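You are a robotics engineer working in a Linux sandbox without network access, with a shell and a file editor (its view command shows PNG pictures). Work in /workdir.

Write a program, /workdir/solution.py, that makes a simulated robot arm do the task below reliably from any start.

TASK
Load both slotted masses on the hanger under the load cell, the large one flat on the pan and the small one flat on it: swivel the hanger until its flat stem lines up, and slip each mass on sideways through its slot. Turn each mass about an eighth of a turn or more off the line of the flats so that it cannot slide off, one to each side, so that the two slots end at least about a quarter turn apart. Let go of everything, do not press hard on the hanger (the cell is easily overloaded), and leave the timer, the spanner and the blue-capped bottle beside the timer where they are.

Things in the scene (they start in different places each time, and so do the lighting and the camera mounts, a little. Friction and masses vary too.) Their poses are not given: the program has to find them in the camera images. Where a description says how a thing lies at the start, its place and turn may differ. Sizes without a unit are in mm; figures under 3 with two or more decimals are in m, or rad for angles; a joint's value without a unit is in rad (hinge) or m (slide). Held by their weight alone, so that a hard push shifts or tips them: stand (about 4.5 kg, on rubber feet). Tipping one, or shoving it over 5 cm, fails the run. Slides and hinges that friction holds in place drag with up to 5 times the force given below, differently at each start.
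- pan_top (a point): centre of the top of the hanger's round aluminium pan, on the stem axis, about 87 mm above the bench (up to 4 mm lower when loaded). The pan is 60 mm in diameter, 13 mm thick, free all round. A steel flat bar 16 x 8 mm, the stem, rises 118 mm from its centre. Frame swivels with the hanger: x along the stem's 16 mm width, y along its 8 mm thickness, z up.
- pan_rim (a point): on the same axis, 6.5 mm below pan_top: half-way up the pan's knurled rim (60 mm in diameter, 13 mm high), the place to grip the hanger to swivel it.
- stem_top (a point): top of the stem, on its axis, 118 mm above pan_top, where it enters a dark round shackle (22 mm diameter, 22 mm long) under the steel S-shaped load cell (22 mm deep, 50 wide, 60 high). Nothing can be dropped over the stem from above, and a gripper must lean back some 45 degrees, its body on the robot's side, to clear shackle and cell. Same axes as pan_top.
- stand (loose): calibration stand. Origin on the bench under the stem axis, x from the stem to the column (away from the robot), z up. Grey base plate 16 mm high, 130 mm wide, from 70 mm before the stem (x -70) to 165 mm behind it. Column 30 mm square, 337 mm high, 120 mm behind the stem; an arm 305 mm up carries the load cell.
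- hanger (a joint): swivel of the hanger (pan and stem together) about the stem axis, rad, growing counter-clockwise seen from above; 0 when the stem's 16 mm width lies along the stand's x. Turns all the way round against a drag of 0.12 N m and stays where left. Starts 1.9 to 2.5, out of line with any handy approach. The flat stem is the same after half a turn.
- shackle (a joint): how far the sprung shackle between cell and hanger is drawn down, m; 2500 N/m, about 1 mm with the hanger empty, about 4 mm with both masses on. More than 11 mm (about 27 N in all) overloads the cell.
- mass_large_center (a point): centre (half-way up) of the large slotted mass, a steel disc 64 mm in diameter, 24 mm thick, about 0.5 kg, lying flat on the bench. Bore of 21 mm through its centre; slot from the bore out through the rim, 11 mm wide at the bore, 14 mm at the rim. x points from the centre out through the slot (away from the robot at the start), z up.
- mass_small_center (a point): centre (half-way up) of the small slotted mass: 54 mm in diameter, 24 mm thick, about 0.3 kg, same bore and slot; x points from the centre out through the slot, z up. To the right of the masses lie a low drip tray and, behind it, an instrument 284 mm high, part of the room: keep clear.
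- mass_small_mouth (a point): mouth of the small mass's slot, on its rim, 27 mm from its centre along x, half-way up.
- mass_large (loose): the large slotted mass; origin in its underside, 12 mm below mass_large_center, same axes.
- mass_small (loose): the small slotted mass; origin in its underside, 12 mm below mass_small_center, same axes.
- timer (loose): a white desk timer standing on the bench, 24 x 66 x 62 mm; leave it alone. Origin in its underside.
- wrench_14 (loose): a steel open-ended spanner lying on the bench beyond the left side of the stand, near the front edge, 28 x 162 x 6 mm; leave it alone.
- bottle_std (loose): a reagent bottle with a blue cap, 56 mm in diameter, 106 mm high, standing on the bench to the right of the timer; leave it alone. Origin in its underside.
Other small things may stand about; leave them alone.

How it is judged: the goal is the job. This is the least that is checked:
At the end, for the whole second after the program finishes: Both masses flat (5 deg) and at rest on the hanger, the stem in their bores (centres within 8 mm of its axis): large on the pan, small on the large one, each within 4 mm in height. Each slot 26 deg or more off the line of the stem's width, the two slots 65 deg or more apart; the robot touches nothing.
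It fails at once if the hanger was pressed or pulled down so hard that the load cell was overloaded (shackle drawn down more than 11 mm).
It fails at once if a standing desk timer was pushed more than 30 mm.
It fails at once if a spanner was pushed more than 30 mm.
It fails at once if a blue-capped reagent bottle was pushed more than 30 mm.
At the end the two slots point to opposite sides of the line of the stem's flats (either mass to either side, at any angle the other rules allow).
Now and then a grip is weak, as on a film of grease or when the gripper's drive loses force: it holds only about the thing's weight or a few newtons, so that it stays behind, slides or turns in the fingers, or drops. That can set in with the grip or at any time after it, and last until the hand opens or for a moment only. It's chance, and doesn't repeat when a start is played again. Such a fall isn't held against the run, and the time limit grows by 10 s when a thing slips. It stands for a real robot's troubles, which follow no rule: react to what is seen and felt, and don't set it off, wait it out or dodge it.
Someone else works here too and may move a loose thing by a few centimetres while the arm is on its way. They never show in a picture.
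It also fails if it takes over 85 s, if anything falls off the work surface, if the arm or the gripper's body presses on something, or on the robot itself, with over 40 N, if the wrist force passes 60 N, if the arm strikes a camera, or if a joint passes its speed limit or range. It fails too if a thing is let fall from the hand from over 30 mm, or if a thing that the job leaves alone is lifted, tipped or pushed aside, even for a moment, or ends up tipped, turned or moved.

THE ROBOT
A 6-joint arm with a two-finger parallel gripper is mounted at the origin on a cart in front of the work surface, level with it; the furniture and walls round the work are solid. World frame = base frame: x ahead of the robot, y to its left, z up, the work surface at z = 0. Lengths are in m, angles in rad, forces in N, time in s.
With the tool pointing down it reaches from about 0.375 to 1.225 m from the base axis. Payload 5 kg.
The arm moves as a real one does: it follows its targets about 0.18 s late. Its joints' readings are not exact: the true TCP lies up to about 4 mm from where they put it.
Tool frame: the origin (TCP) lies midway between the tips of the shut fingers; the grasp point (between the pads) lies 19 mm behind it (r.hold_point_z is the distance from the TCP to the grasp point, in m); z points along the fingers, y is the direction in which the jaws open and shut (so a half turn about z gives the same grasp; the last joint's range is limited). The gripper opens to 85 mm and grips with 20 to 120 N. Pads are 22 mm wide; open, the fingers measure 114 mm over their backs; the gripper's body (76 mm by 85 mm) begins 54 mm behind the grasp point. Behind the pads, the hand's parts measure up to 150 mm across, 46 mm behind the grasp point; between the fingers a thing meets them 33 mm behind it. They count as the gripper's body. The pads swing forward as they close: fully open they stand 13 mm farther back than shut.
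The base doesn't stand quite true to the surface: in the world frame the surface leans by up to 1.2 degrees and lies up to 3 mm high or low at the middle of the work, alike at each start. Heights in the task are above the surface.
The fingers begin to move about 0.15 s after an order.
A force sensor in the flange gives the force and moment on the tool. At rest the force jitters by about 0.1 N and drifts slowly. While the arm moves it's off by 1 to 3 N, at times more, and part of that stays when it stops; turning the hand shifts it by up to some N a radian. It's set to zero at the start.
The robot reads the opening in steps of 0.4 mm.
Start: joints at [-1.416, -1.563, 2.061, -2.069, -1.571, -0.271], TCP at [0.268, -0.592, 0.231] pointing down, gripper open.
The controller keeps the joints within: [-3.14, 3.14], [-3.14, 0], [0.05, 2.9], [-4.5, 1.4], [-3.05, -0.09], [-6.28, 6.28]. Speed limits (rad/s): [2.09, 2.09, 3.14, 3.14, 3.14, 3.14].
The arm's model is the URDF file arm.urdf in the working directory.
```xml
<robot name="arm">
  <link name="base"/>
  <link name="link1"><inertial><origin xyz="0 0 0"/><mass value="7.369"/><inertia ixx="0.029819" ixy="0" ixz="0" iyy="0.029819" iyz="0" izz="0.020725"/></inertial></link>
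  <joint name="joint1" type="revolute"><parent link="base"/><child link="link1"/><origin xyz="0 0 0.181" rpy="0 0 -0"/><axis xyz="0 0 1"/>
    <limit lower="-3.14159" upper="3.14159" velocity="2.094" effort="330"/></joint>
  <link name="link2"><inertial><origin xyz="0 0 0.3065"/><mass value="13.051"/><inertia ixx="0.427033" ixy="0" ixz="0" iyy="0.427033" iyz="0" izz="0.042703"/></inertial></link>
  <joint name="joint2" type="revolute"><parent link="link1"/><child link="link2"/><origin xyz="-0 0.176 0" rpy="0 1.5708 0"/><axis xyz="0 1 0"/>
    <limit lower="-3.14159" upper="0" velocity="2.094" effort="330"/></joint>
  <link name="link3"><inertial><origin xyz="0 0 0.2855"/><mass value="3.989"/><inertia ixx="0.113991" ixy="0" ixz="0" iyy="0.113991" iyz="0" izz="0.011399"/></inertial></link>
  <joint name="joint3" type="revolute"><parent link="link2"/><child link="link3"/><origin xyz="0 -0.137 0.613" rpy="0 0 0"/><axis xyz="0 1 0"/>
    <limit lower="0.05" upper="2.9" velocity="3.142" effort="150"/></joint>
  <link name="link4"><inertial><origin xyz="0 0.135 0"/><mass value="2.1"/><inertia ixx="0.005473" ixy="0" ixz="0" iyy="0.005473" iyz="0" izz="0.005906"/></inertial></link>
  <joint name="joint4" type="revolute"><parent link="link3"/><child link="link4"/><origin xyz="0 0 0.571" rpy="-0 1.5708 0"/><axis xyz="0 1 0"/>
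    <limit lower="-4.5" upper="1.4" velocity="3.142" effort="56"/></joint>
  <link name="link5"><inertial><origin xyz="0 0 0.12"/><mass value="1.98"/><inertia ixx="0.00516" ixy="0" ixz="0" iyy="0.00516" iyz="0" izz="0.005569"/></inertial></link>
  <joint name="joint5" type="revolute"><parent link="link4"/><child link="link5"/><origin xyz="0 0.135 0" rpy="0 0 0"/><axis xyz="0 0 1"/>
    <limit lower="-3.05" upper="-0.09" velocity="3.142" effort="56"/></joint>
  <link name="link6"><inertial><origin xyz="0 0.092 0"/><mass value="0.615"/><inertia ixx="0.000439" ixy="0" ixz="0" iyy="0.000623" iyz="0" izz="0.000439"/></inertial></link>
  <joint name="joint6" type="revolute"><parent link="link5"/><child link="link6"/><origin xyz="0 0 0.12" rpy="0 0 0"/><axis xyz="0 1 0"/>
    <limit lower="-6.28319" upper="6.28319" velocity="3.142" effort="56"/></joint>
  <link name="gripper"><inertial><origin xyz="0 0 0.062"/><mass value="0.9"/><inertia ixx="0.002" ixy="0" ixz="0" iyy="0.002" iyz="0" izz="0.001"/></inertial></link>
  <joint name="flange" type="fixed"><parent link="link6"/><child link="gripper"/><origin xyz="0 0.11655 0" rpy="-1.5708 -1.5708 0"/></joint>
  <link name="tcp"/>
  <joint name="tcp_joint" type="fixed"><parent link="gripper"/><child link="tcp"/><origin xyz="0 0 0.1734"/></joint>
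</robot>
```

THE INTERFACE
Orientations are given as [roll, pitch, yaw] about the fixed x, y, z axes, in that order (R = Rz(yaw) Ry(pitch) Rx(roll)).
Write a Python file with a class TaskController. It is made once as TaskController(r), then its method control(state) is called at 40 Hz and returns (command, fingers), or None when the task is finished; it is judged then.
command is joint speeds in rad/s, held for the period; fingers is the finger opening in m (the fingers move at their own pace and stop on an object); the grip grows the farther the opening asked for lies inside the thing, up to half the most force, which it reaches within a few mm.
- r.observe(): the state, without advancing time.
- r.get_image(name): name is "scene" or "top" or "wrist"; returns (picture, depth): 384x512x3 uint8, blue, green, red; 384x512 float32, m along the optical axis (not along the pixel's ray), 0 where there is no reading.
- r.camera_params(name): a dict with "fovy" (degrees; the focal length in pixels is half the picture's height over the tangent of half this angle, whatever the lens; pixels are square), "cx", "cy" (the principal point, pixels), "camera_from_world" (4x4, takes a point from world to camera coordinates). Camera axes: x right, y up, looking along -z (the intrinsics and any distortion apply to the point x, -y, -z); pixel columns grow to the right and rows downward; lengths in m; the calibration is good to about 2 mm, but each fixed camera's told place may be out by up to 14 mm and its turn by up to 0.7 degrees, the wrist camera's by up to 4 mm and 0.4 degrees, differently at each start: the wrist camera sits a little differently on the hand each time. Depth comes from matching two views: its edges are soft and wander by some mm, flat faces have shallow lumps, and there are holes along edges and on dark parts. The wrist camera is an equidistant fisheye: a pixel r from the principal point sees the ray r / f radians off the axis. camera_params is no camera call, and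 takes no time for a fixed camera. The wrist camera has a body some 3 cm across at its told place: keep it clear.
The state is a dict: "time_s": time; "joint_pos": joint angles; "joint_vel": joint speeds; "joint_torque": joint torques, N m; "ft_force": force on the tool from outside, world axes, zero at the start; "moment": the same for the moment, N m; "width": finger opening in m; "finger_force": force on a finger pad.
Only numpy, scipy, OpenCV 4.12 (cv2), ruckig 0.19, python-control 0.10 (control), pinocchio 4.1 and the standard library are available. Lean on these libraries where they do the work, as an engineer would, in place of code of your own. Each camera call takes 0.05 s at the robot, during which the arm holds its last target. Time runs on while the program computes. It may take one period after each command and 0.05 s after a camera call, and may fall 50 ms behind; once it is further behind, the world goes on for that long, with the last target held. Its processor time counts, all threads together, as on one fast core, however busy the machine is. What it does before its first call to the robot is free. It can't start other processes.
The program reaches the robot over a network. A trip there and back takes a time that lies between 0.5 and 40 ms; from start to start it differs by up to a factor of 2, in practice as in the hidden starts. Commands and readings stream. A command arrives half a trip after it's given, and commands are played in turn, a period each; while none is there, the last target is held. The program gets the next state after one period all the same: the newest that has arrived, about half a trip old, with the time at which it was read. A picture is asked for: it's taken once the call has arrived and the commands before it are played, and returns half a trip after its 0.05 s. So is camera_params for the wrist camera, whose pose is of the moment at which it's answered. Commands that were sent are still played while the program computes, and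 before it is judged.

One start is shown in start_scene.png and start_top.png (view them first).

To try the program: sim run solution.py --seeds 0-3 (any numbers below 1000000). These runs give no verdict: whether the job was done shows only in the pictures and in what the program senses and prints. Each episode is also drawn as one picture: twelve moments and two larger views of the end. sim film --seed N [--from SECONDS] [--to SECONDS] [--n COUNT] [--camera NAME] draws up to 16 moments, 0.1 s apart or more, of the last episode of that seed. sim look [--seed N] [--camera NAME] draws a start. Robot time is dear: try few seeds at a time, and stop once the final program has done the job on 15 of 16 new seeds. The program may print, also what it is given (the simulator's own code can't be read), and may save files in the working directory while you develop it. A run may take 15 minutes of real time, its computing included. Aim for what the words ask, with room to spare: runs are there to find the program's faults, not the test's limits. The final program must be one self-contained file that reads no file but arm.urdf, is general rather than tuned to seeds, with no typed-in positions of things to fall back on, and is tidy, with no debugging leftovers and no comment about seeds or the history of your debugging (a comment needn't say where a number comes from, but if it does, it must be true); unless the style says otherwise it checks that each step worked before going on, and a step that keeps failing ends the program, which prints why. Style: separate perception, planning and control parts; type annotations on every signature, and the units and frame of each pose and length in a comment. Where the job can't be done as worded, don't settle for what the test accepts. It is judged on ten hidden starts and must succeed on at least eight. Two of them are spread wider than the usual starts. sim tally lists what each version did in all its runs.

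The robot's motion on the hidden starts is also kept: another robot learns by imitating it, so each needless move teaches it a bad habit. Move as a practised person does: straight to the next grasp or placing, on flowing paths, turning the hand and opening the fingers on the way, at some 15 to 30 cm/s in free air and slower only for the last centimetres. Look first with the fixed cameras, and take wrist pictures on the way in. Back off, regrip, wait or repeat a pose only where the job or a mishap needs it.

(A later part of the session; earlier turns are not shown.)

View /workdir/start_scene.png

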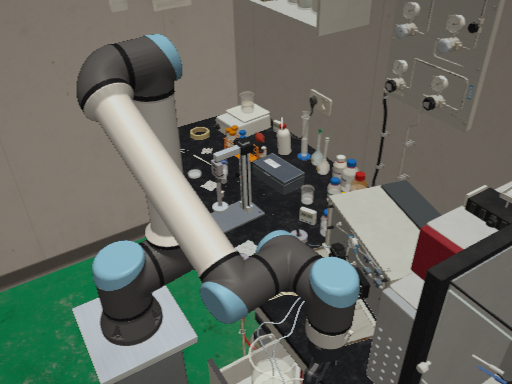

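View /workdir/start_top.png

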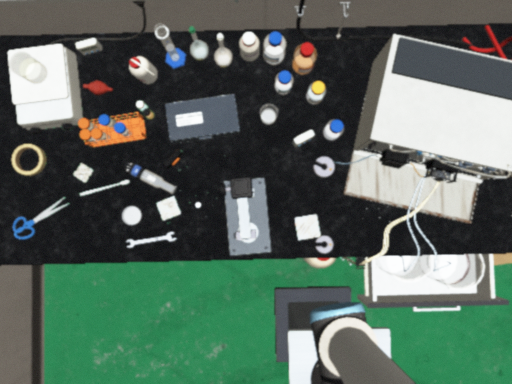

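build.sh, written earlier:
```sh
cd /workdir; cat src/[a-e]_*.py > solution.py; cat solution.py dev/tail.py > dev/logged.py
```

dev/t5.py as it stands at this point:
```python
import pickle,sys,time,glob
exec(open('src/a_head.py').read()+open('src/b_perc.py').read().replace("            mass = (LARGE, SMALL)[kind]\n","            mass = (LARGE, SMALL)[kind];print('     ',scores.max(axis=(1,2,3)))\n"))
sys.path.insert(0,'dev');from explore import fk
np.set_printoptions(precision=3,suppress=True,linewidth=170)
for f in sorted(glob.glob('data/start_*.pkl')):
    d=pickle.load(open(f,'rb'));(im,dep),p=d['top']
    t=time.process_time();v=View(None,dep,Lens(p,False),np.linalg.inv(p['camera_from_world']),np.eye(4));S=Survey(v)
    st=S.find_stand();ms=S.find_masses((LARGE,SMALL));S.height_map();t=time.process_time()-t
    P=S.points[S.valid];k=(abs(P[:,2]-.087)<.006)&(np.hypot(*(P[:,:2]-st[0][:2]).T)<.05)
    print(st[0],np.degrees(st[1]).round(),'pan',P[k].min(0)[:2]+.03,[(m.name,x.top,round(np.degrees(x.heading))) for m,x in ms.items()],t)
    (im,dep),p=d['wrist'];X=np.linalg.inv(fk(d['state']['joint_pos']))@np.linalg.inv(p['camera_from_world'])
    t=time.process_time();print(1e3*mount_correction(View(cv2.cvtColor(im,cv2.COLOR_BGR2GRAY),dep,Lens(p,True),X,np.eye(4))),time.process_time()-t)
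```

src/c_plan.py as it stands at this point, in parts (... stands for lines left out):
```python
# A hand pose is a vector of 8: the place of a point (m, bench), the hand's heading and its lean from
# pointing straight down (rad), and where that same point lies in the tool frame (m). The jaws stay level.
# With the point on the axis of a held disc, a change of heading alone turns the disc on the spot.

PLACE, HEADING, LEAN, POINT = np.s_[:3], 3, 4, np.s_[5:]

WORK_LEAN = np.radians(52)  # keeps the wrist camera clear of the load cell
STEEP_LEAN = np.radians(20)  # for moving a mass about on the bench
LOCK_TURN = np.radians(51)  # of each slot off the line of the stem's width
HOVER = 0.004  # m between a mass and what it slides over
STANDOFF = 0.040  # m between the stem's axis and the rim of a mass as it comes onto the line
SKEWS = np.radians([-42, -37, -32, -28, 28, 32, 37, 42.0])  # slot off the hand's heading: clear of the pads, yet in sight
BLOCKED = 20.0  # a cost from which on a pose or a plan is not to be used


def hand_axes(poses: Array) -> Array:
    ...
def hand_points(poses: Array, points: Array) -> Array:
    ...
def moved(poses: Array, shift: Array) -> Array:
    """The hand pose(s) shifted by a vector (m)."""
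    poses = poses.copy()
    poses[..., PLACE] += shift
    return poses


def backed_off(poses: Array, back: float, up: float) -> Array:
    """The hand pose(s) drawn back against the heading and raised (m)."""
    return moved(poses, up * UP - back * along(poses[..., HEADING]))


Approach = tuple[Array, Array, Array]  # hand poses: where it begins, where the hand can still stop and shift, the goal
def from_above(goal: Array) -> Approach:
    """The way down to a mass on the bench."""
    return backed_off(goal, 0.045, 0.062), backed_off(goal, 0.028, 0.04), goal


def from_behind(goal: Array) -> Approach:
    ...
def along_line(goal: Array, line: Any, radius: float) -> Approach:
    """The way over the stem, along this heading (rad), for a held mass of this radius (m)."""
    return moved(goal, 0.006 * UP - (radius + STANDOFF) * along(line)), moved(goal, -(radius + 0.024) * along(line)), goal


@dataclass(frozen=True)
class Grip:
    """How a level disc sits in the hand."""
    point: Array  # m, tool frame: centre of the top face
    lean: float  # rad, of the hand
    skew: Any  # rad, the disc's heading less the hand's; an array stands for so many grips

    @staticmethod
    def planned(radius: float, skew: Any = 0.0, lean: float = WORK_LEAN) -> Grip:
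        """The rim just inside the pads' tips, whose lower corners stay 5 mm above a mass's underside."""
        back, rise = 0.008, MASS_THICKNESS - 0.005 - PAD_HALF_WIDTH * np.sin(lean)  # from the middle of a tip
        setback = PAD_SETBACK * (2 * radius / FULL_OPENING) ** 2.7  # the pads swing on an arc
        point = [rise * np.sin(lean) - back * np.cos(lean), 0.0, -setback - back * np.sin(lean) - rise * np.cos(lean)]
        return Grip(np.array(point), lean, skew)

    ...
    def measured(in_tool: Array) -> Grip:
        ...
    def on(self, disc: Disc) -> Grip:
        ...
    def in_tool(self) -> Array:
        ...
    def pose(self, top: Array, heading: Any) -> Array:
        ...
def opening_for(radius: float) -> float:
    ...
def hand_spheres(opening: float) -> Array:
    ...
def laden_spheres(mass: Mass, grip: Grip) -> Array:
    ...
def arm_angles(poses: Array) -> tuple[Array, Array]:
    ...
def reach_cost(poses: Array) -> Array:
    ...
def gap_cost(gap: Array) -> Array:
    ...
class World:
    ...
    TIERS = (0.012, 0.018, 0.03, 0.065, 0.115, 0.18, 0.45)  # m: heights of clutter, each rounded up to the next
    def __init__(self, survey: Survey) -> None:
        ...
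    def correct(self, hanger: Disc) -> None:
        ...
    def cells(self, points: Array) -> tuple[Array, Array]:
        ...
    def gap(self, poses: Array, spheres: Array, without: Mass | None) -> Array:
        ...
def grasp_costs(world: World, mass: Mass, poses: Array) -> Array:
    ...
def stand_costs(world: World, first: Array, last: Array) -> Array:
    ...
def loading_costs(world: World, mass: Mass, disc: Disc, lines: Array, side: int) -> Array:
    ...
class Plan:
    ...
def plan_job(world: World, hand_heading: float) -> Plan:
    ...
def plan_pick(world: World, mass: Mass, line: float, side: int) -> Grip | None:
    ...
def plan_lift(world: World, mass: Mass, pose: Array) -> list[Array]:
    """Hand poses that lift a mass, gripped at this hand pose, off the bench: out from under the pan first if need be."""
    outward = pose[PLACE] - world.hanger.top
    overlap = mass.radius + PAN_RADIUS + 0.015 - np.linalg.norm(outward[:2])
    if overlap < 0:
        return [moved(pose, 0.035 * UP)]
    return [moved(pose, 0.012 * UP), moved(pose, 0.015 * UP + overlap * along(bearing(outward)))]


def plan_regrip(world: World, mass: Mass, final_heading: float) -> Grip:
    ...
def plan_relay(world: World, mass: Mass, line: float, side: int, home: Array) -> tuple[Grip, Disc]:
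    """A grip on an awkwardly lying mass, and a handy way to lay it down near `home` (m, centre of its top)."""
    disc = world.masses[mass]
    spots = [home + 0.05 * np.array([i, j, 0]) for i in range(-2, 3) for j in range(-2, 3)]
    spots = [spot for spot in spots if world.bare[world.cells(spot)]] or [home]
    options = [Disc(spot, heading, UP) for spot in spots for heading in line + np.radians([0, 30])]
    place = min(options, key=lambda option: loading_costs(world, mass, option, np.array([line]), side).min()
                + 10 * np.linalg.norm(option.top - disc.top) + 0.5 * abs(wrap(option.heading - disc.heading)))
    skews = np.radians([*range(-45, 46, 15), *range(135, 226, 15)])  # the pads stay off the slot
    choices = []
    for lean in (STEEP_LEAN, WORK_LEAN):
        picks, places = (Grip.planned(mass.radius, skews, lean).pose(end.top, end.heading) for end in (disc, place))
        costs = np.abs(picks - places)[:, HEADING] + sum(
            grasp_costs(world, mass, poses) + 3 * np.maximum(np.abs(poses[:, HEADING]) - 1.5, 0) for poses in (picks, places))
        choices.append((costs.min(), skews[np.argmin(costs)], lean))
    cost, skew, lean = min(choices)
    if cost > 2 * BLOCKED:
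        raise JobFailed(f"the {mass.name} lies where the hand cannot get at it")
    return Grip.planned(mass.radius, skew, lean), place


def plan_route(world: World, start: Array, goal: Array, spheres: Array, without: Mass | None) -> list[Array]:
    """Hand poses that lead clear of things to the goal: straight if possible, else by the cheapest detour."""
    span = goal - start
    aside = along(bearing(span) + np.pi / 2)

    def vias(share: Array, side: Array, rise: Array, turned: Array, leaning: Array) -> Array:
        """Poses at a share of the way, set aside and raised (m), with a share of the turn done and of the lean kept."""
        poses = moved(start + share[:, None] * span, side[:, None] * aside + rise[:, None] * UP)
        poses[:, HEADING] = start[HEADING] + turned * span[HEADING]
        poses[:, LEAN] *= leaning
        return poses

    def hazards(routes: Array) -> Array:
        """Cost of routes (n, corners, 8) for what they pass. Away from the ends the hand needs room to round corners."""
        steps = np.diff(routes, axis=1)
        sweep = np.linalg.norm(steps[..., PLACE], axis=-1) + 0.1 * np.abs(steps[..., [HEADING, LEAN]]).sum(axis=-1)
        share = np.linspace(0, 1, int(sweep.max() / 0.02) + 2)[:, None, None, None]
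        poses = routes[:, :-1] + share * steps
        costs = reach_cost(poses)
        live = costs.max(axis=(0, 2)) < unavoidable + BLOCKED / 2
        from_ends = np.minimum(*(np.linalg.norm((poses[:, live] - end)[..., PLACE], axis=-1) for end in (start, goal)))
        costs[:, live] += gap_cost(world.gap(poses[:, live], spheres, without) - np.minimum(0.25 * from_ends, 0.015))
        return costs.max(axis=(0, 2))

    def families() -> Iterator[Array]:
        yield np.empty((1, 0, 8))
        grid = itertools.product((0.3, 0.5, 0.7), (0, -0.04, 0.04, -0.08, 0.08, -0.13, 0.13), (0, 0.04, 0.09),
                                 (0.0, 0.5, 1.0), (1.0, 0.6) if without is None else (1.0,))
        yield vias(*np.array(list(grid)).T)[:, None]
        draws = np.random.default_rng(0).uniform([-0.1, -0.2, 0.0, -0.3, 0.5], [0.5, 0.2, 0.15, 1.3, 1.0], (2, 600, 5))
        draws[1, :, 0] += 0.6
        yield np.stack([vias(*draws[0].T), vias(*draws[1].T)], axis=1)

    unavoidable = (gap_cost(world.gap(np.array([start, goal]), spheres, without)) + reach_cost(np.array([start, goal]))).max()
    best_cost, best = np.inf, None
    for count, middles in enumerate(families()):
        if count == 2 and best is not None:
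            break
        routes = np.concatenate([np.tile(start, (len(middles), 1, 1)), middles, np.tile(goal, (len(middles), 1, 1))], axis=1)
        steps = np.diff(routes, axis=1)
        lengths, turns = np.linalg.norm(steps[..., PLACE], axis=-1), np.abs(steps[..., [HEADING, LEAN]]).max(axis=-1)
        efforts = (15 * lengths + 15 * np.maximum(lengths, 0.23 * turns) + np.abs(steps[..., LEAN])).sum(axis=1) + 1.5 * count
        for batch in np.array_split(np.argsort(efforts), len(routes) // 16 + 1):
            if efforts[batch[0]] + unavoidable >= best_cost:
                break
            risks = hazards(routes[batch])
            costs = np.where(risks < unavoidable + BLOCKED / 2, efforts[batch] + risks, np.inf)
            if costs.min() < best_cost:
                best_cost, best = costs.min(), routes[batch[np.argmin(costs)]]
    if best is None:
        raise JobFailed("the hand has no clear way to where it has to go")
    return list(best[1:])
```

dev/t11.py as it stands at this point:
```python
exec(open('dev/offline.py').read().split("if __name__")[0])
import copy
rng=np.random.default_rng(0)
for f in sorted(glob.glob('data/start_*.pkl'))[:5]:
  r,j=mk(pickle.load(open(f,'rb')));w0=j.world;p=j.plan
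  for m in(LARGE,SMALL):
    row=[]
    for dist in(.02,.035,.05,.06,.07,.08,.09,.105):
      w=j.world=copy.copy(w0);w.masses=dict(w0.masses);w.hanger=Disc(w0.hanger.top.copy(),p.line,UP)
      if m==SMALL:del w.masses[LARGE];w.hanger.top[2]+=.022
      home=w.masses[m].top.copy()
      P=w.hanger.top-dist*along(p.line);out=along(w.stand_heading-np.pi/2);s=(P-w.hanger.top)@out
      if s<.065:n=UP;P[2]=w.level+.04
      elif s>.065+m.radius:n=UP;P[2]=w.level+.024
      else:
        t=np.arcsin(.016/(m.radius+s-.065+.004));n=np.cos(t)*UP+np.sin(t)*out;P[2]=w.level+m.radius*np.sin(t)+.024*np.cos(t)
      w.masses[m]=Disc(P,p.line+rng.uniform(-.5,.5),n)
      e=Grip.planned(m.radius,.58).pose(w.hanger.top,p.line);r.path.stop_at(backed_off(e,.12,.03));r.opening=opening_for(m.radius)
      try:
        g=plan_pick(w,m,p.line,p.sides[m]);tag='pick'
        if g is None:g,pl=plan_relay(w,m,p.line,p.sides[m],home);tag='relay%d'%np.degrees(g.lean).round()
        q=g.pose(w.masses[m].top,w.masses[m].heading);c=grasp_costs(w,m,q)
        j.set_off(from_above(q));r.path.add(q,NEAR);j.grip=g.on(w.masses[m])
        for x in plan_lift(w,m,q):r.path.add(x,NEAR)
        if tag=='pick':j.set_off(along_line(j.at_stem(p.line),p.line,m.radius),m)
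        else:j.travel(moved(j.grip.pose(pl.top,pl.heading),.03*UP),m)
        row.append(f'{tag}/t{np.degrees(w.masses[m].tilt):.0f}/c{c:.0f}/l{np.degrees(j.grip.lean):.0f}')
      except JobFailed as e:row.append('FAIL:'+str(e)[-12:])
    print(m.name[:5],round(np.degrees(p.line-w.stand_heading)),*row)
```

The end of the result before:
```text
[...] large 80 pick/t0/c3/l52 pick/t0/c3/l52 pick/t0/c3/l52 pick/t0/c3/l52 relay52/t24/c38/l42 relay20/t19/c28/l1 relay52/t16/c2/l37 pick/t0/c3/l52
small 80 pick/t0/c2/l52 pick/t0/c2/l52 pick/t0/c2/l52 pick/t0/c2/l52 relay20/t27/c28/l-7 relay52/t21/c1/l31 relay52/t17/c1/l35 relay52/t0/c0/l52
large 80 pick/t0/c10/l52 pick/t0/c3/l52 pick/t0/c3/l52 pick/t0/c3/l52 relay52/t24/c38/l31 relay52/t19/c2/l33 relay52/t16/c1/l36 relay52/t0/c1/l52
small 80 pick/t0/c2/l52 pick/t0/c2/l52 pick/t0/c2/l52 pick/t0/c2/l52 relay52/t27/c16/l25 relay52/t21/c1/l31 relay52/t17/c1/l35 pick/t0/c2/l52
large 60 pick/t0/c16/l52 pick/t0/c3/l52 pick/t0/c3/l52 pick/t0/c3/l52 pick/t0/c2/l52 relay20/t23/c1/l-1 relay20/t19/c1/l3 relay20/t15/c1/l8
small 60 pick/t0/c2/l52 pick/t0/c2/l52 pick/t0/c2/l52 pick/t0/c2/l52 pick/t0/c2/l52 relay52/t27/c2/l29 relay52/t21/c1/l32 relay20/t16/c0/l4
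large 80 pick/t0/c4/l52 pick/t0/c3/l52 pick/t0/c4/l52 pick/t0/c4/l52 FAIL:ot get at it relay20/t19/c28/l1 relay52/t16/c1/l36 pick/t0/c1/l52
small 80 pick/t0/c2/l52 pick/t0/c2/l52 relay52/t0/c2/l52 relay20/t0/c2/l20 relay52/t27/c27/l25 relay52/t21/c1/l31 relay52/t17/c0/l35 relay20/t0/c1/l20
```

```bash
cd /workdir && python - <<'E'
def sub(f,a,b):
    s=open(f).read();assert s.count(a)==1,(f,a,s.count(a));open(f,'w').write(s.replace(a,b))
B,C,D,J='src/b_perc.py','src/c_plan.py','src/d_ctrl.py','src/e_job.py'
sub(C,'''lean: float = WORK_LEAN) -> Grip:
        """The rim just inside the pads' tips, whose lower corners stay 5 mm above a mass's underside."""
        back, rise = 0.008, MASS_THICKNESS - 0.005 -''','''lean: float = WORK_LEAN, margin: float = 0.005) -> Grip:
        """The rim just inside the pads' tips, whose lower corners stay `margin` (m) above a mass's underside."""
        back, rise = 0.008, MASS_THICKNESS - margin -''')
sub(C,'''    choices = []
    for lean in (STEEP_LEAN, WORK_LEAN):
        picks, places = (Grip.planned(mass.radius, skews, lean).pose(end.top, end.heading) for end in (disc, place))
        costs = np.abs(picks - places)[:, HEADING] + sum(
''','''    margin = 0.005 + 0.018 * min(disc.tilt, 0.4)  # m: the pads keep off whatever props the mass up
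    choices = []
    for lean in (STEEP_LEAN, WORK_LEAN):
        picks, places = (Grip.planned(mass.radius, skews, lean, margin).pose(end.top, end.heading) for end in (disc, place))
        askew = np.abs(hand_axes(picks)[..., 1] @ disc.normal)  # of the jaws to the mass's faces
        costs = np.abs(picks - places)[:, HEADING] + 30 * askew + sum(
''')
sub(C,'return Grip.planned(mass.radius, skew, lean), place','return Grip.planned(mass.radius, skew, lean, margin), place')
sub(C,'[moved(pose, 0.012 * UP), moved(pose, 0.015 * UP + overlap','[moved(pose, 0.007 * UP), moved(pose, 0.012 * UP + overlap')
E
sh dev/build.sh; OMP_NUM_THREADS=1 python dev/t11.py
(cat dev/logged.py; echo "FAULTS=[('L',.1,.003,6),('S',.06,.003,6)]"; cat dev/fault.py) > dev/f_b.py; sim run dev/f_b.py --seeds 9-9 | tee dev/last.txt;python dev/show.py $(grep -o '/workdir/data/run.*pkl' dev/last.txt | tail -1)
```

```text
large 80 pick/t0/c3/l52 pick/t0/c3/l52 pick/t0/c3/l52 pick/t0/c3/l52 relay52/t24/c2/l29 relay52/t19/c1/l33 relay52/t16/c1/l36 pick/t0/c16/l52
small 80 pick/t0/c2/l52 pick/t0/c2/l52 pick/t0/c2/l52 pick/t0/c2/l52 relay52/t27/c1/l25 relay20/t21/c1/l-1 relay52/t17/c0/l35 relay20/t0/c0/l20
large 80 pick/t0/c3/l52 pick/t0/c3/l52 pick/t0/c3/l52 pick/t0/c3/l52 relay20/t24/c2/l-3 relay20/t19/c2/l1 relay20/t16/c1/l4 pick/t0/c3/l52
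small 80 pick/t0/c2/l52 pick/t0/c2/l52 pick/t0/c2/l52 pick/t0/c2/l52 relay20/t27/c1/l-7 relay52/t21/c1/l31 relay20/t17/c1/l3 relay52/t0/c0/l52
large 80 pick/t0/c10/l52 pick/t0/c3/l52 pick/t0/c3/l52 pick/t0/c3/l52 relay20/t24/c2/l-4 relay52/t19/c1/l33 relay52/t16/c0/l36 relay52/t0/c1/l52
small 80 pick/t0/c2/l52 pick/t0/c2/l52 pick/t0/c2/l52 pick/t0/c2/l52 relay52/t27/c1/l25 relay52/t21/c1/l31 relay20/t17/c1/l3 pick/t0/c2/l52
large 60 pick/t0/c16/l52 pick/t0/c3/l52 pick/t0/c3/l52 pick/t0/c3/l52 pick/t0/c2/l52 relay52/t23/c1/l29 relay20/t19/c1/l1 relay52/t15/c0/l37
small 60 pick/t0/c2/l52 pick/t0/c2/l52 pick/t0/c2/l52 pick/t0/c2/l52 pick/t0/c2/l52 relay52/t27/c1/l25 relay52/t21/c0/l31 relay20/t16/c0/l4
large 80 pick/t0/c4/l52 pick/t0/c3/l52 pick/t0/c4/l52 pick/t0/c4/l52 relay20/t24/c2/l-4 relay20/t19/c2/l1 relay52/t16/c0/l36 pick/t0/c1/l52
small 80 pick/t0/c2/l52 pick/t0/c2/l52 relay52/t0/c2/l52 relay20/t0/c2/l20 relay52/t27/c1/l25 relay52/t21/c1/l31 relay52/t17/c0/l35 relay20/t0/c1/l20
seed 9: ran (34.12 s, 0.35 s of it while the program computed)
  peaks (forces smoothed over 0.04 s; joint_speed as a share of its limit): {'wrist_N': 19.0, 'joint_speed': 0.55}; upsets: ['mass_large was moved 22 mm at 3.2 s']
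  printed:
    LOG /workdir/data/run_18995.57.pkl
    FAULT L 11.25
     11.6 s: the large mass has slipped from its place in the fingers
     13.8 s: the large mass has to be laid handier first
     26.0 s: the large mass is on, its slot +54 degrees off the line
    FAULT S 30.3667
     30.8 s: the small mass has left the fingers
     32.7 s: the small mass has to be laid handier first
    Giving up: the small mass lies where the hand cannot get at it.
seed 9 drawn, picture: /workdir/pics/film_30_9.png
1 run
0.00 mount_correction 0 [ 0.00016654 -0.00262093  0.00142139]  [13ms]
0.00 plan_job 0 line 81 swivel -51 pan 70 side 1  [60ms]
0.00 plan_route 0 [[0.43, -0.01, 0.15, 1.22, 0.38], [0.45, 0.25, 0.12, 1.22, 0.91]]  [20ms]
3.51 see_hanger 1 top [467.9 316.2 100.8] h 138.4 tilt 0.0  [26ms]
3.53 see_mass 1 None  [5ms]
3.62 see_mass 1 None  [5ms]
3.64 plan_job 1 line 81 swivel -57 pan 70 side 1  [62ms]
3.74 see_hanger 2 top [467.6 316.4 100.6] h 139.0 tilt 0.0  [20ms]
4.02 see_hanger 3 top [467.1 316.5 100.5] h 138.9 tilt 0.0  [16ms]
6.89 see_hanger 4 top [466.1 317.6  99.2] h 84.7 tilt 0.0  [22ms]
6.89 plan_pick 4 pt [  3.2   0.  -18.7] lean 52.0 skew 42.0  [8ms]
6.89 plan_route 4 [[0.42, 0.23, 0.15, 0.22, 0.54], [0.55, 0.13, 0.1, 0.49, 0.91]]  [47ms]
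8.52 see_mass 5 top [569.9 138.9  36.4] h 65.0 tilt 0.5  [20ms]
8.52 plan_pick 5 pt [  3.2   0.  -18.7] lean 52.0 skew 42.0  [4ms]
9.14 see_mass 6 top [567.9 137.9  36.1] h 65.0 tilt 0.5  [19ms]
10.04 plan_route 6 [[0.46, 0.25, 0.13, 0.75, 0.91]]  [4ms]
10.59 see_held_mass 7 top [563.2 142.9  61.4] h 65.6 tilt 0.3 pt [  2.6   0.1 -17.9] lean 51.7 skew 41.6 [15ms]
11.14 see_held_mass 8 top [486.7 220.4 116.9] h 79.4 tilt 0.4 pt [  2.5   0.1 -18. ] lean 51.5 skew 41.5 [16ms]
11.14 see_hanger 8 None  [4ms]
11.30 see_held_mass 9 top [469.6 240.3 125.3] h 82.3 tilt 0.5 pt [  2.5   0.1 -18. ] lean 51.5 skew 41.3 [14ms]
11.30 see_hanger 9 top [466.3 317.2 100.3] h 84.7 tilt 0.0  [16ms]
11.60 see_held_mass 10 None  [2ms]
11.95 plan_route 10 [[0.47, 0.16, 0.18, 1.61, 0.91]]  [4ms]
13.72 see_stem 11 top [468.6 316.3 100.3] h 84.7 tilt 0.0  [10ms]
13.72 see_mass 11 None  [10ms]
13.72 see_mass 11 top [443.9 218.5  44. ] h 80.0 tilt 16.0  [35ms]
13.72 plan_pick 11 None  [8ms]
13.72 plan_relay 11 pt [ -4.    0.  -18.4] lean 20.0 skew -15.0 | top [489.6 196.3  37.8] h 114.7 tilt 0.0  [298ms]
13.72 plan_route 11 [[0.45, 0.17, 0.11, 1.66, 0.35]]  [8ms]
14.20 see_mass 12 top [444.  218.3  44.1] h 79.6 tilt 17.4  [23ms]
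15.03 see_mass 13 top [442.6 219.9  44.1] h 79.3 tilt 17.5  [22ms]
15.88 plan_route 13 [[0.49, 0.2, 0.07, 2.28, 0.04]]  [7ms]
18.62 plan_pick 13 pt [  3.2   0.  -18.7] lean 52.0 skew 28.0  [6ms]
18.62 plan_route 13 [[0.49, 0.15, 0.1, 1.51, 0.91]]  [8ms]
18.98 see_mass 14 top [489.5 196.1  35.1] h 115.9 tilt 0.6  [25ms]
20.35 see_mass 15 top [490.8 193.7  35.9] h 115.3 tilt 0.5  [20ms]
21.21 plan_route 15 [[0.46, 0.24, 0.13, 0.99, 0.91]]  [8ms]
21.76 see_held_mass 16 top [489.4 197.1  62.5] h 112.9 tilt 0.7 pt [  2.9   0.  -17.8] lean 51.5 skew 27.5 [18ms]
22.06 see_held_mass 17 top [479.6 215.4  95.4] h 101.7 tilt 0.5 pt [  2.9   0.  -17.9] lean 51.5 skew 27.5 [16ms]
22.06 see_hanger 17 top [467.2 316.  100.5] h 84.7 tilt 0.0  [16ms]
22.63 see_held_mass 18 top [462.6 258.4 128.2] h 85.6 tilt 0.4 pt [  3.    0.  -17.8] lean 51.4 skew 27.9 [15ms]
22.63 see_hanger 18 top [467.  316.8 100.6] h 84.7 tilt 0.0  [12ms]
23.76 see_held_mass 19 top [466.5 312.9 128.3] h 84.0 tilt 0.5 pt [  3.    0.1 -17.8] lean 51.4 skew 27.2 [12ms]
23.76 see_hanger 19 top [466.5 317.  100.6] h 84.7 tilt 0.0  [13ms]
25.93 see_stem 20 top [468.3 316.6 100.6] h 81.4 tilt 0.0  [10ms]
25.93 see_mass 20 top [466.6 316.2 121.4] h 135.4 tilt 0.7  [18ms]
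25.93 plan_pick 20 pt [  3.2   0.  -16.5] lean 52.0 skew -28.0  [5ms]
25.93 plan_route 20 [[0.52, 0.02, 0.1, 1.36, 0.91]]  [5ms]
27.31 see_mass 21 top [526.9  61.8  35.4] h 56.9 tilt 0.6  [20ms]
27.78 see_mass 22 top [526.6  62.4  35.2] h 57.4 tilt 0.4  [20ms]
28.74 plan_route 22 [[0.46, 0.25, 0.16, 1.91, 0.91]]  [6ms]
29.29 see_held_mass 23 top [524.3  69.8  60.9] h 57.8 tilt 0.4 pt [  3.1   0.1 -15.4] lean 51.7 skew -28.5 [16ms]
29.94 see_held_mass 24 top [479.5 195.  129. ] h 74.0 tilt 0.5 pt [  3.1   0.2 -15.6] lean 51.7 skew -28.2 [15ms]
29.94 see_hanger 24 top [468.9 315.8 121.7] h 81.4 tilt 0.0  [12ms]
30.39 see_held_mass 25 top [461.7 262.4 149.6] h 81.2 tilt 0.2 pt [  3.    0.3 -15.6] lean 51.7 skew -28.1 [17ms]
30.39 see_hanger 25 top [469.  316.5 121.7] h 81.4 tilt 0.0  [9ms]
31.09 plan_route 25 [[0.49, 0.25, 0.16, 1.91, 0.9]]  [7ms]
31.82 see_stem 26 top [468.8 316.7 121.7] h 82.9 tilt 0.0  [15ms]
31.82 see_mass 26 None  [4ms]
31.82 see_mass 26 None  [24ms]
31.82 see_mass 26 None  [27ms]
31.82 see_mass 26 None  [16ms]
31.82 see_mass 26 None  [16ms]
31.82 see_mass 26 None  [20ms]
31.82 see_mass 26 None  [28ms]
31.82 see_mass 26 None  [32ms]
31.82 see_mass 26 None  [27ms]
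31.82 see_mass 26 None  [19ms]
31.82 see_mass 26 None  [20ms]
31.82 see_mass 26 None  [20ms]
31.82 see_mass 26 None  [20ms]
31.82 see_mass 26 None  [20ms]
31.82 see_mass 26 None  [24ms]
31.82 see_mass 26 None  [26ms]
31.82 see_mass 26 None  [25ms]
31.82 see_mass 26 None  [19ms]
31.82 plan_route 26 [[0.47, 0.18, 0.18, 1.61, 0.91]]  [4ms]
32.67 see_stem 27 top [469.4 315.7 121.7] h 82.9 tilt 0.0  [15ms]
32.67 see_mass 27 None  [8ms]
32.67 see_mass 27 top [454.7 205.4  36.1] h -83.1 tilt 0.5  [32ms]
32.67 plan_pick 27 None  [8ms]
gaps [(0.1, 0.16), (13.8, 0.15), (31.8, 0.21)] t0 0.1
```

View /workdir/pics/sheet.png

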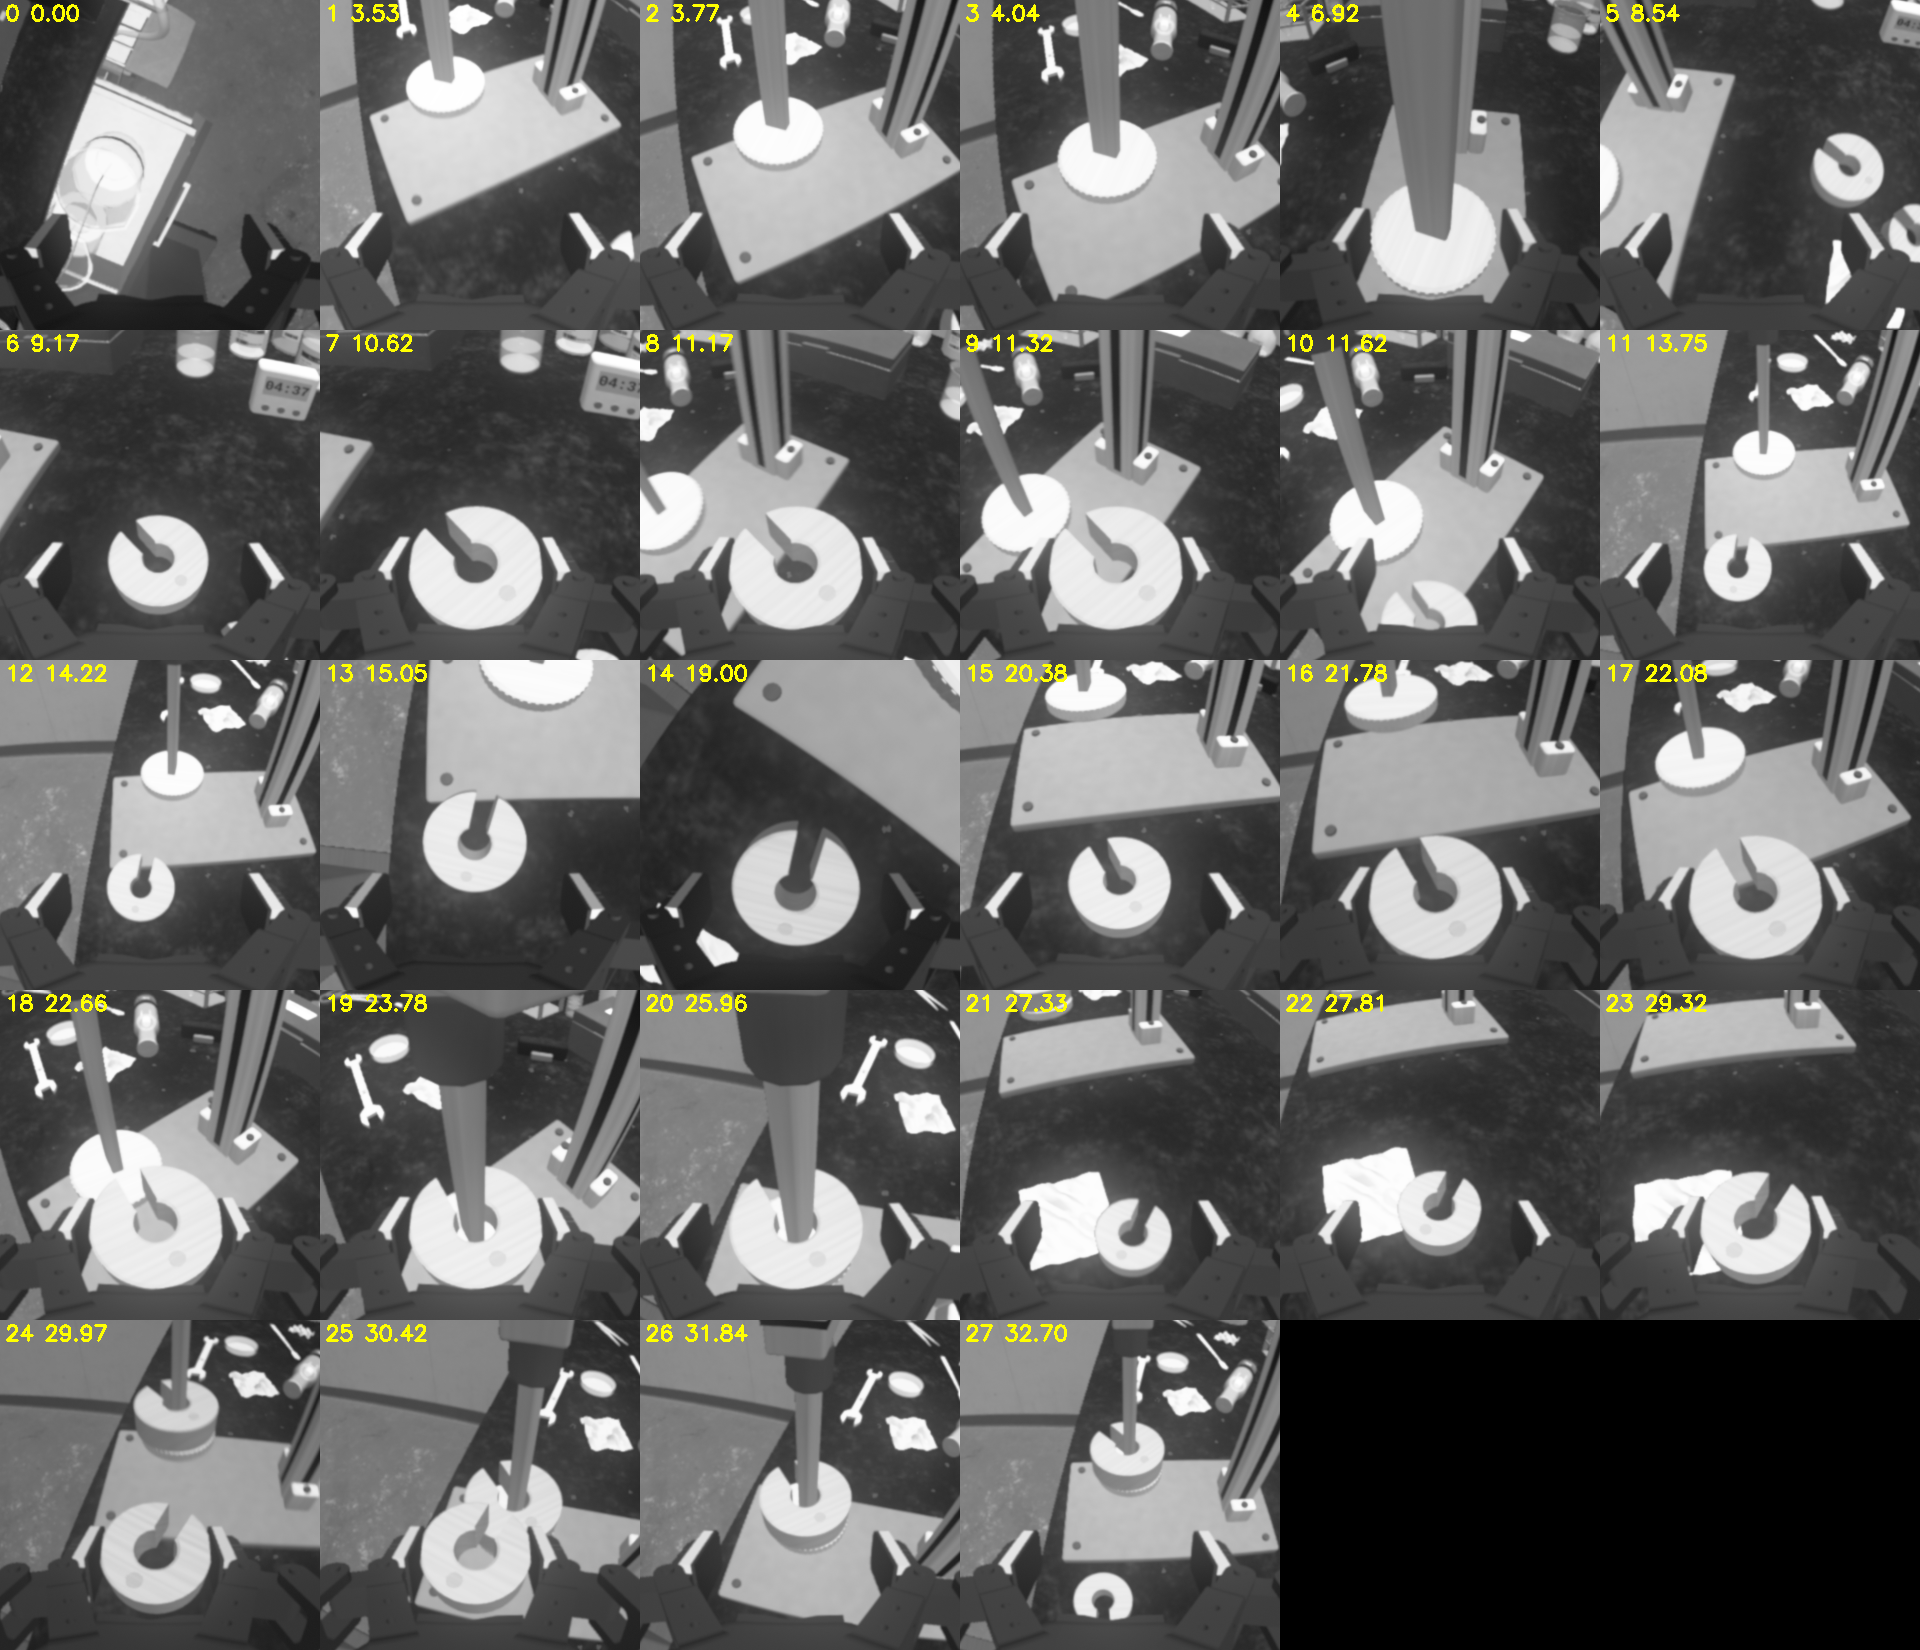

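```bash
cd /workdir && python - <<'E'
def sub(f,a,b):
    s=open(f).read();assert s.count(a)==1,(f,a,s.count(a));open(f,'w').write(s.replace(a,b))
B,C,D,J='src/b_perc.py','src/c_plan.py','src/d_ctrl.py','src/e_job.py'
sub(C,'STEEP_LEAN = np.radians(20)  # for moving a mass about on the bench\n','')
sub(C,'''    """The way down to a mass on the bench."""
    return backed_off(goal, 0.045, 0.062), backed_off(goal, 0.028, 0.04), goal
''','''    """The way down to a mass on the bench: the more the hand leans, the more it slants."""
    slant = goal[..., LEAN, None] / WORK_LEAN
    return backed_off(goal, 0.045 * slant, 0.062), backed_off(goal, 0.028 * slant, 0.04), goal
''')
sub(C,'def backed_off(poses: Array, back: float,','def backed_off(poses: Array, back: Any,')
s=open(C).read()
a=s.index('    spots = [home + 0.05');b=s.index('def plan_route(')
s=s[:a]+'''    spots = [home + 0.05 * np.array([i, j, 0]) for i in range(-2, 3) for j in range(-2, 3)]
    spots = [spot for spot in spots if world.bare[world.cells(spot)]] or [home]
    options = [Disc(spot, heading, UP) for spot in spots for heading in line + np.radians([0, 30])]
    worth = np.array([loading_costs(world, mass, option, np.array([line]), side).min()
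                      + 10 * np.linalg.norm(option.top - disc.top) for option in options])
    skews = np.radians([*range(-45, 46, 15), *range(135, 226, 15)])  # the pads stay off the slot
    margin = 0.005 + 0.018 * min(disc.tilt, 0.4)  # m: the pads keep off whatever props the mass up

    def end_costs(poses: Array) -> Array:
        return grasp_costs(world, mass, poses) + 3 * np.maximum(np.abs(poses[:, HEADING]) - 1.5, 0)

    choices = []
    for lean in np.linspace(WORK_LEAN, 0.0, 3):
        grips = Grip.planned(mass.radius, skews, lean, margin)
        picks = grips.pose(disc.top, disc.heading)
        picking = end_costs(picks) + 30 * np.abs(hand_axes(picks)[..., 1] @ disc.normal)  # jaws square to the rim
        for index in np.argsort(worth)[:16]:
            places = grips.pose(options[index].top, options[index].heading)
            costs = picking + end_costs(places) + np.abs(picks - places)[:, HEADING] + worth[index]
            choices.append((costs.min(), skews[np.argmin(costs)], lean, index))
    cost, skew, lean, index = min(choices)
    if cost > 2.5 * BLOCKED:
        raise JobFailed(f"the {mass.name} lies where the hand cannot get at it")
    return Grip.planned(mass.radius, skew, lean, margin), options[index]


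'''+s[b:]
open(C,'w').write(s)
E
sh dev/build.sh; sed -i 's/p.line+rng.uniform(-.5,.5),n/p.line+rng.uniform(-.5,.5)+FLIP*rng.uniform(1,5.2),n/; s/^import copy/import copy;FLIP=int(sys.argv[1])/; s/(.02,.035,.05,.06,.07,.08,.09,.105)/(.03,.05,.06,.07,.08,.09,.105,.12,.15)/' dev/t11.py; export OMP_NUM_THREADS=1; time python dev/t11.py 0;  python dev/t11.py 1
```

```text
large 80 pick/t0/c3/l52 pick/t0/c3/l52 pick/t0/c3/l52 relay52/t24/c2/l28 relay52/t19/c1/l33 relay52/t16/c1/l37 pick/t0/c17/l52 pick/t0/c4/l52 pick/t0/c1/l52
small 80 pick/t0/c2/l52 pick/t0/c2/l52 pick/t0/c2/l52 relay52/t27/c1/l25 relay52/t21/c1/l31 relay52/t17/c0/l35 pick/t0/c2/l52 relay26/t0/c0/l26 relay0/t0/c0/l0
large 80 pick/t0/c3/l52 pick/t0/c3/l52 pick/t0/c3/l52 relay52/t24/c2/l28 relay52/t19/c1/l33 relay0/t16/c1/l16 relay0/t0/c0/l0 pick/t0/c0/l52 pick/t0/c0/l52
small 80 pick/t0/c2/l52 pick/t0/c2/l52 pick/t0/c2/l52 relay52/t27/c1/l25 relay0/t21/c2/l21 relay0/t17/c1/l17 relay0/t0/c0/l0 pick/t0/c1/l52 pick/t0/c0/l52
large 80 pick/t0/c3/l52 pick/t0/c3/l52 pick/t0/c3/l52 relay52/t24/c1/l28 relay52/t19/c1/l33 relay52/t16/c1/l37 relay0/t0/c0/l0 pick/t0/c1/l52 pick/t0/c14/l52
small 80 pick/t0/c2/l52 pick/t0/c2/l52 pick/t0/c2/l52 relay26/t27/c1/l-1 relay52/t21/c1/l31 relay52/t17/c0/l35 pick/t0/c1/l52 pick/t0/c2/l52 relay0/t0/c0/l0
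large 60 pick/t0/c14/l52 pick/t0/c3/l52 pick/t0/c3/l52 pick/t0/c2/l52 relay52/t23/c1/l29 relay0/t19/c1/l19 relay0/t15/c0/l15 pick/t0/c1/l52 relay0/t0/c0/l0
small 60 pick/t0/c2/l52 pick/t0/c2/l52 pick/t0/c2/l52 pick/t0/c2/l52 relay52/t27/c1/l26 relay0/t21/c1/l21 relay0/t16/c0/l16 pick/t0/c0/l52 pick/t0/c0/l52
large 80 pick/t0/c4/l52 pick/t0/c4/l52 relay52/t0/c3/l52 relay26/t24/c2/l3 relay26/t19/c1/l7 relay0/t16/c1/l15 pick/t0/c1/l52 relay26/t0/c0/l26 relay0/t0/c0/l0
small 80 pick/t0/c2/l52 pick/t0/c2/l52 pick/t0/c10/l52 relay52/t27/c1/l25 relay52/t21/c1/l31 relay52/t17/c1/l35 pick/t0/c15/l52 relay26/t0/c0/l26 relay0/t0/c0/l0
large 80 relay52/t0/c3/l52 pick/t0/c3/l52 relay52/t0/c4/l52 relay26/t24/c2/l2 relay52/t19/c11/l50 relay52/t16/c2/l37 relay0/t0/c1/l0 relay26/t0/c2/l26 relay26/t0/c0/l26
small 80 relay52/t0/c2/l52 pick/t0/c2/l52 relay26/t0/c2/l26 relay52/t27/c1/l25 relay26/t21/c1/l5 relay0/t17/c1/l17 relay26/t0/c0/l26 relay0/t0/c0/l0 pick/t0/c0/l52
large 80 relay52/t0/c3/l52 relay52/t0/c3/l52 relay52/t0/c3/l52 relay26/t24/c2/l2 relay52/t19/c12/l52 relay52/t16/c0/l36 relay0/t0/c0/l0 relay26/t0/c0/l26 pick/t0/c0/l52
small 80 pick/t0/c2/l52 relay52/t0/c2/l52 pick/t0/c2/l52 relay26/t27/c2/l6 relay52/t21/c1/l31 relay0/t17/c1/l17 relay0/t0/c1/l0 pick/t0/c0/l52 pick/t0/c0/l52
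large 80 relay52/t0/c3/l52 relay52/t0/c3/l52 relay52/t0/c3/l52 relay26/t24/c2/l2 relay26/t19/c1/l7 relay0/t16/c1/l15 relay0/t0/c0/l0 relay0/t0/c2/l0 relay0/t0/c0/l0
small 80 relay52/t0/c2/l52 relay52/t0/c2/l52 relay26/t0/c2/l26 relay26/t27/c2/l9 relay26/t21/c2/l12 relay26/t17/c17/l12 relay0/t0/c1/l0 relay26/t0/c0/l26 pick/t0/c0/l52
large 60 relay52/t0/c3/l52 pick/t0/c3/l52 pick/t0/c3/l52 relay26/t0/c2/l26 relay26/t23/c2/l4 relay52/t19/c9/l34 relay26/t15/c0/l11 relay0/t0/c0/l0 pick/t0/c0/l52
small 60 relay52/t0/c2/l52 relay52/t0/c2/l52 relay52/t0/c2/l52 relay26/t0/c1/l26 relay52/t27/c1/l27 relay0/t21/c1/l21 relay26/t16/c0/l10 relay0/t0/c0/l0 pick/t0/c0/l52
large 80 relay52/t0/c3/l52 relay52/t0/c3/l52 relay52/t0/c3/l52 relay26/t24/c2/l5 relay26/t19/c1/l7 relay0/t16/c1/l15 relay0/t0/c1/l0 pick/t0/c1/l52 FAIL:it has to go
small 80 relay52/t0/c5/l52 relay52/t0/c2/l52 relay52/t0/c2/l52 relay26/t27/c2/l-1 relay26/t21/c2/l9 relay52/t17/c18/l38 relay0/t0/c2/l0 pick/t0/c12/l52 pick/t0/c0/l52

real	0m17.925s
user	0m17.073s
sys	0m0.706s
```

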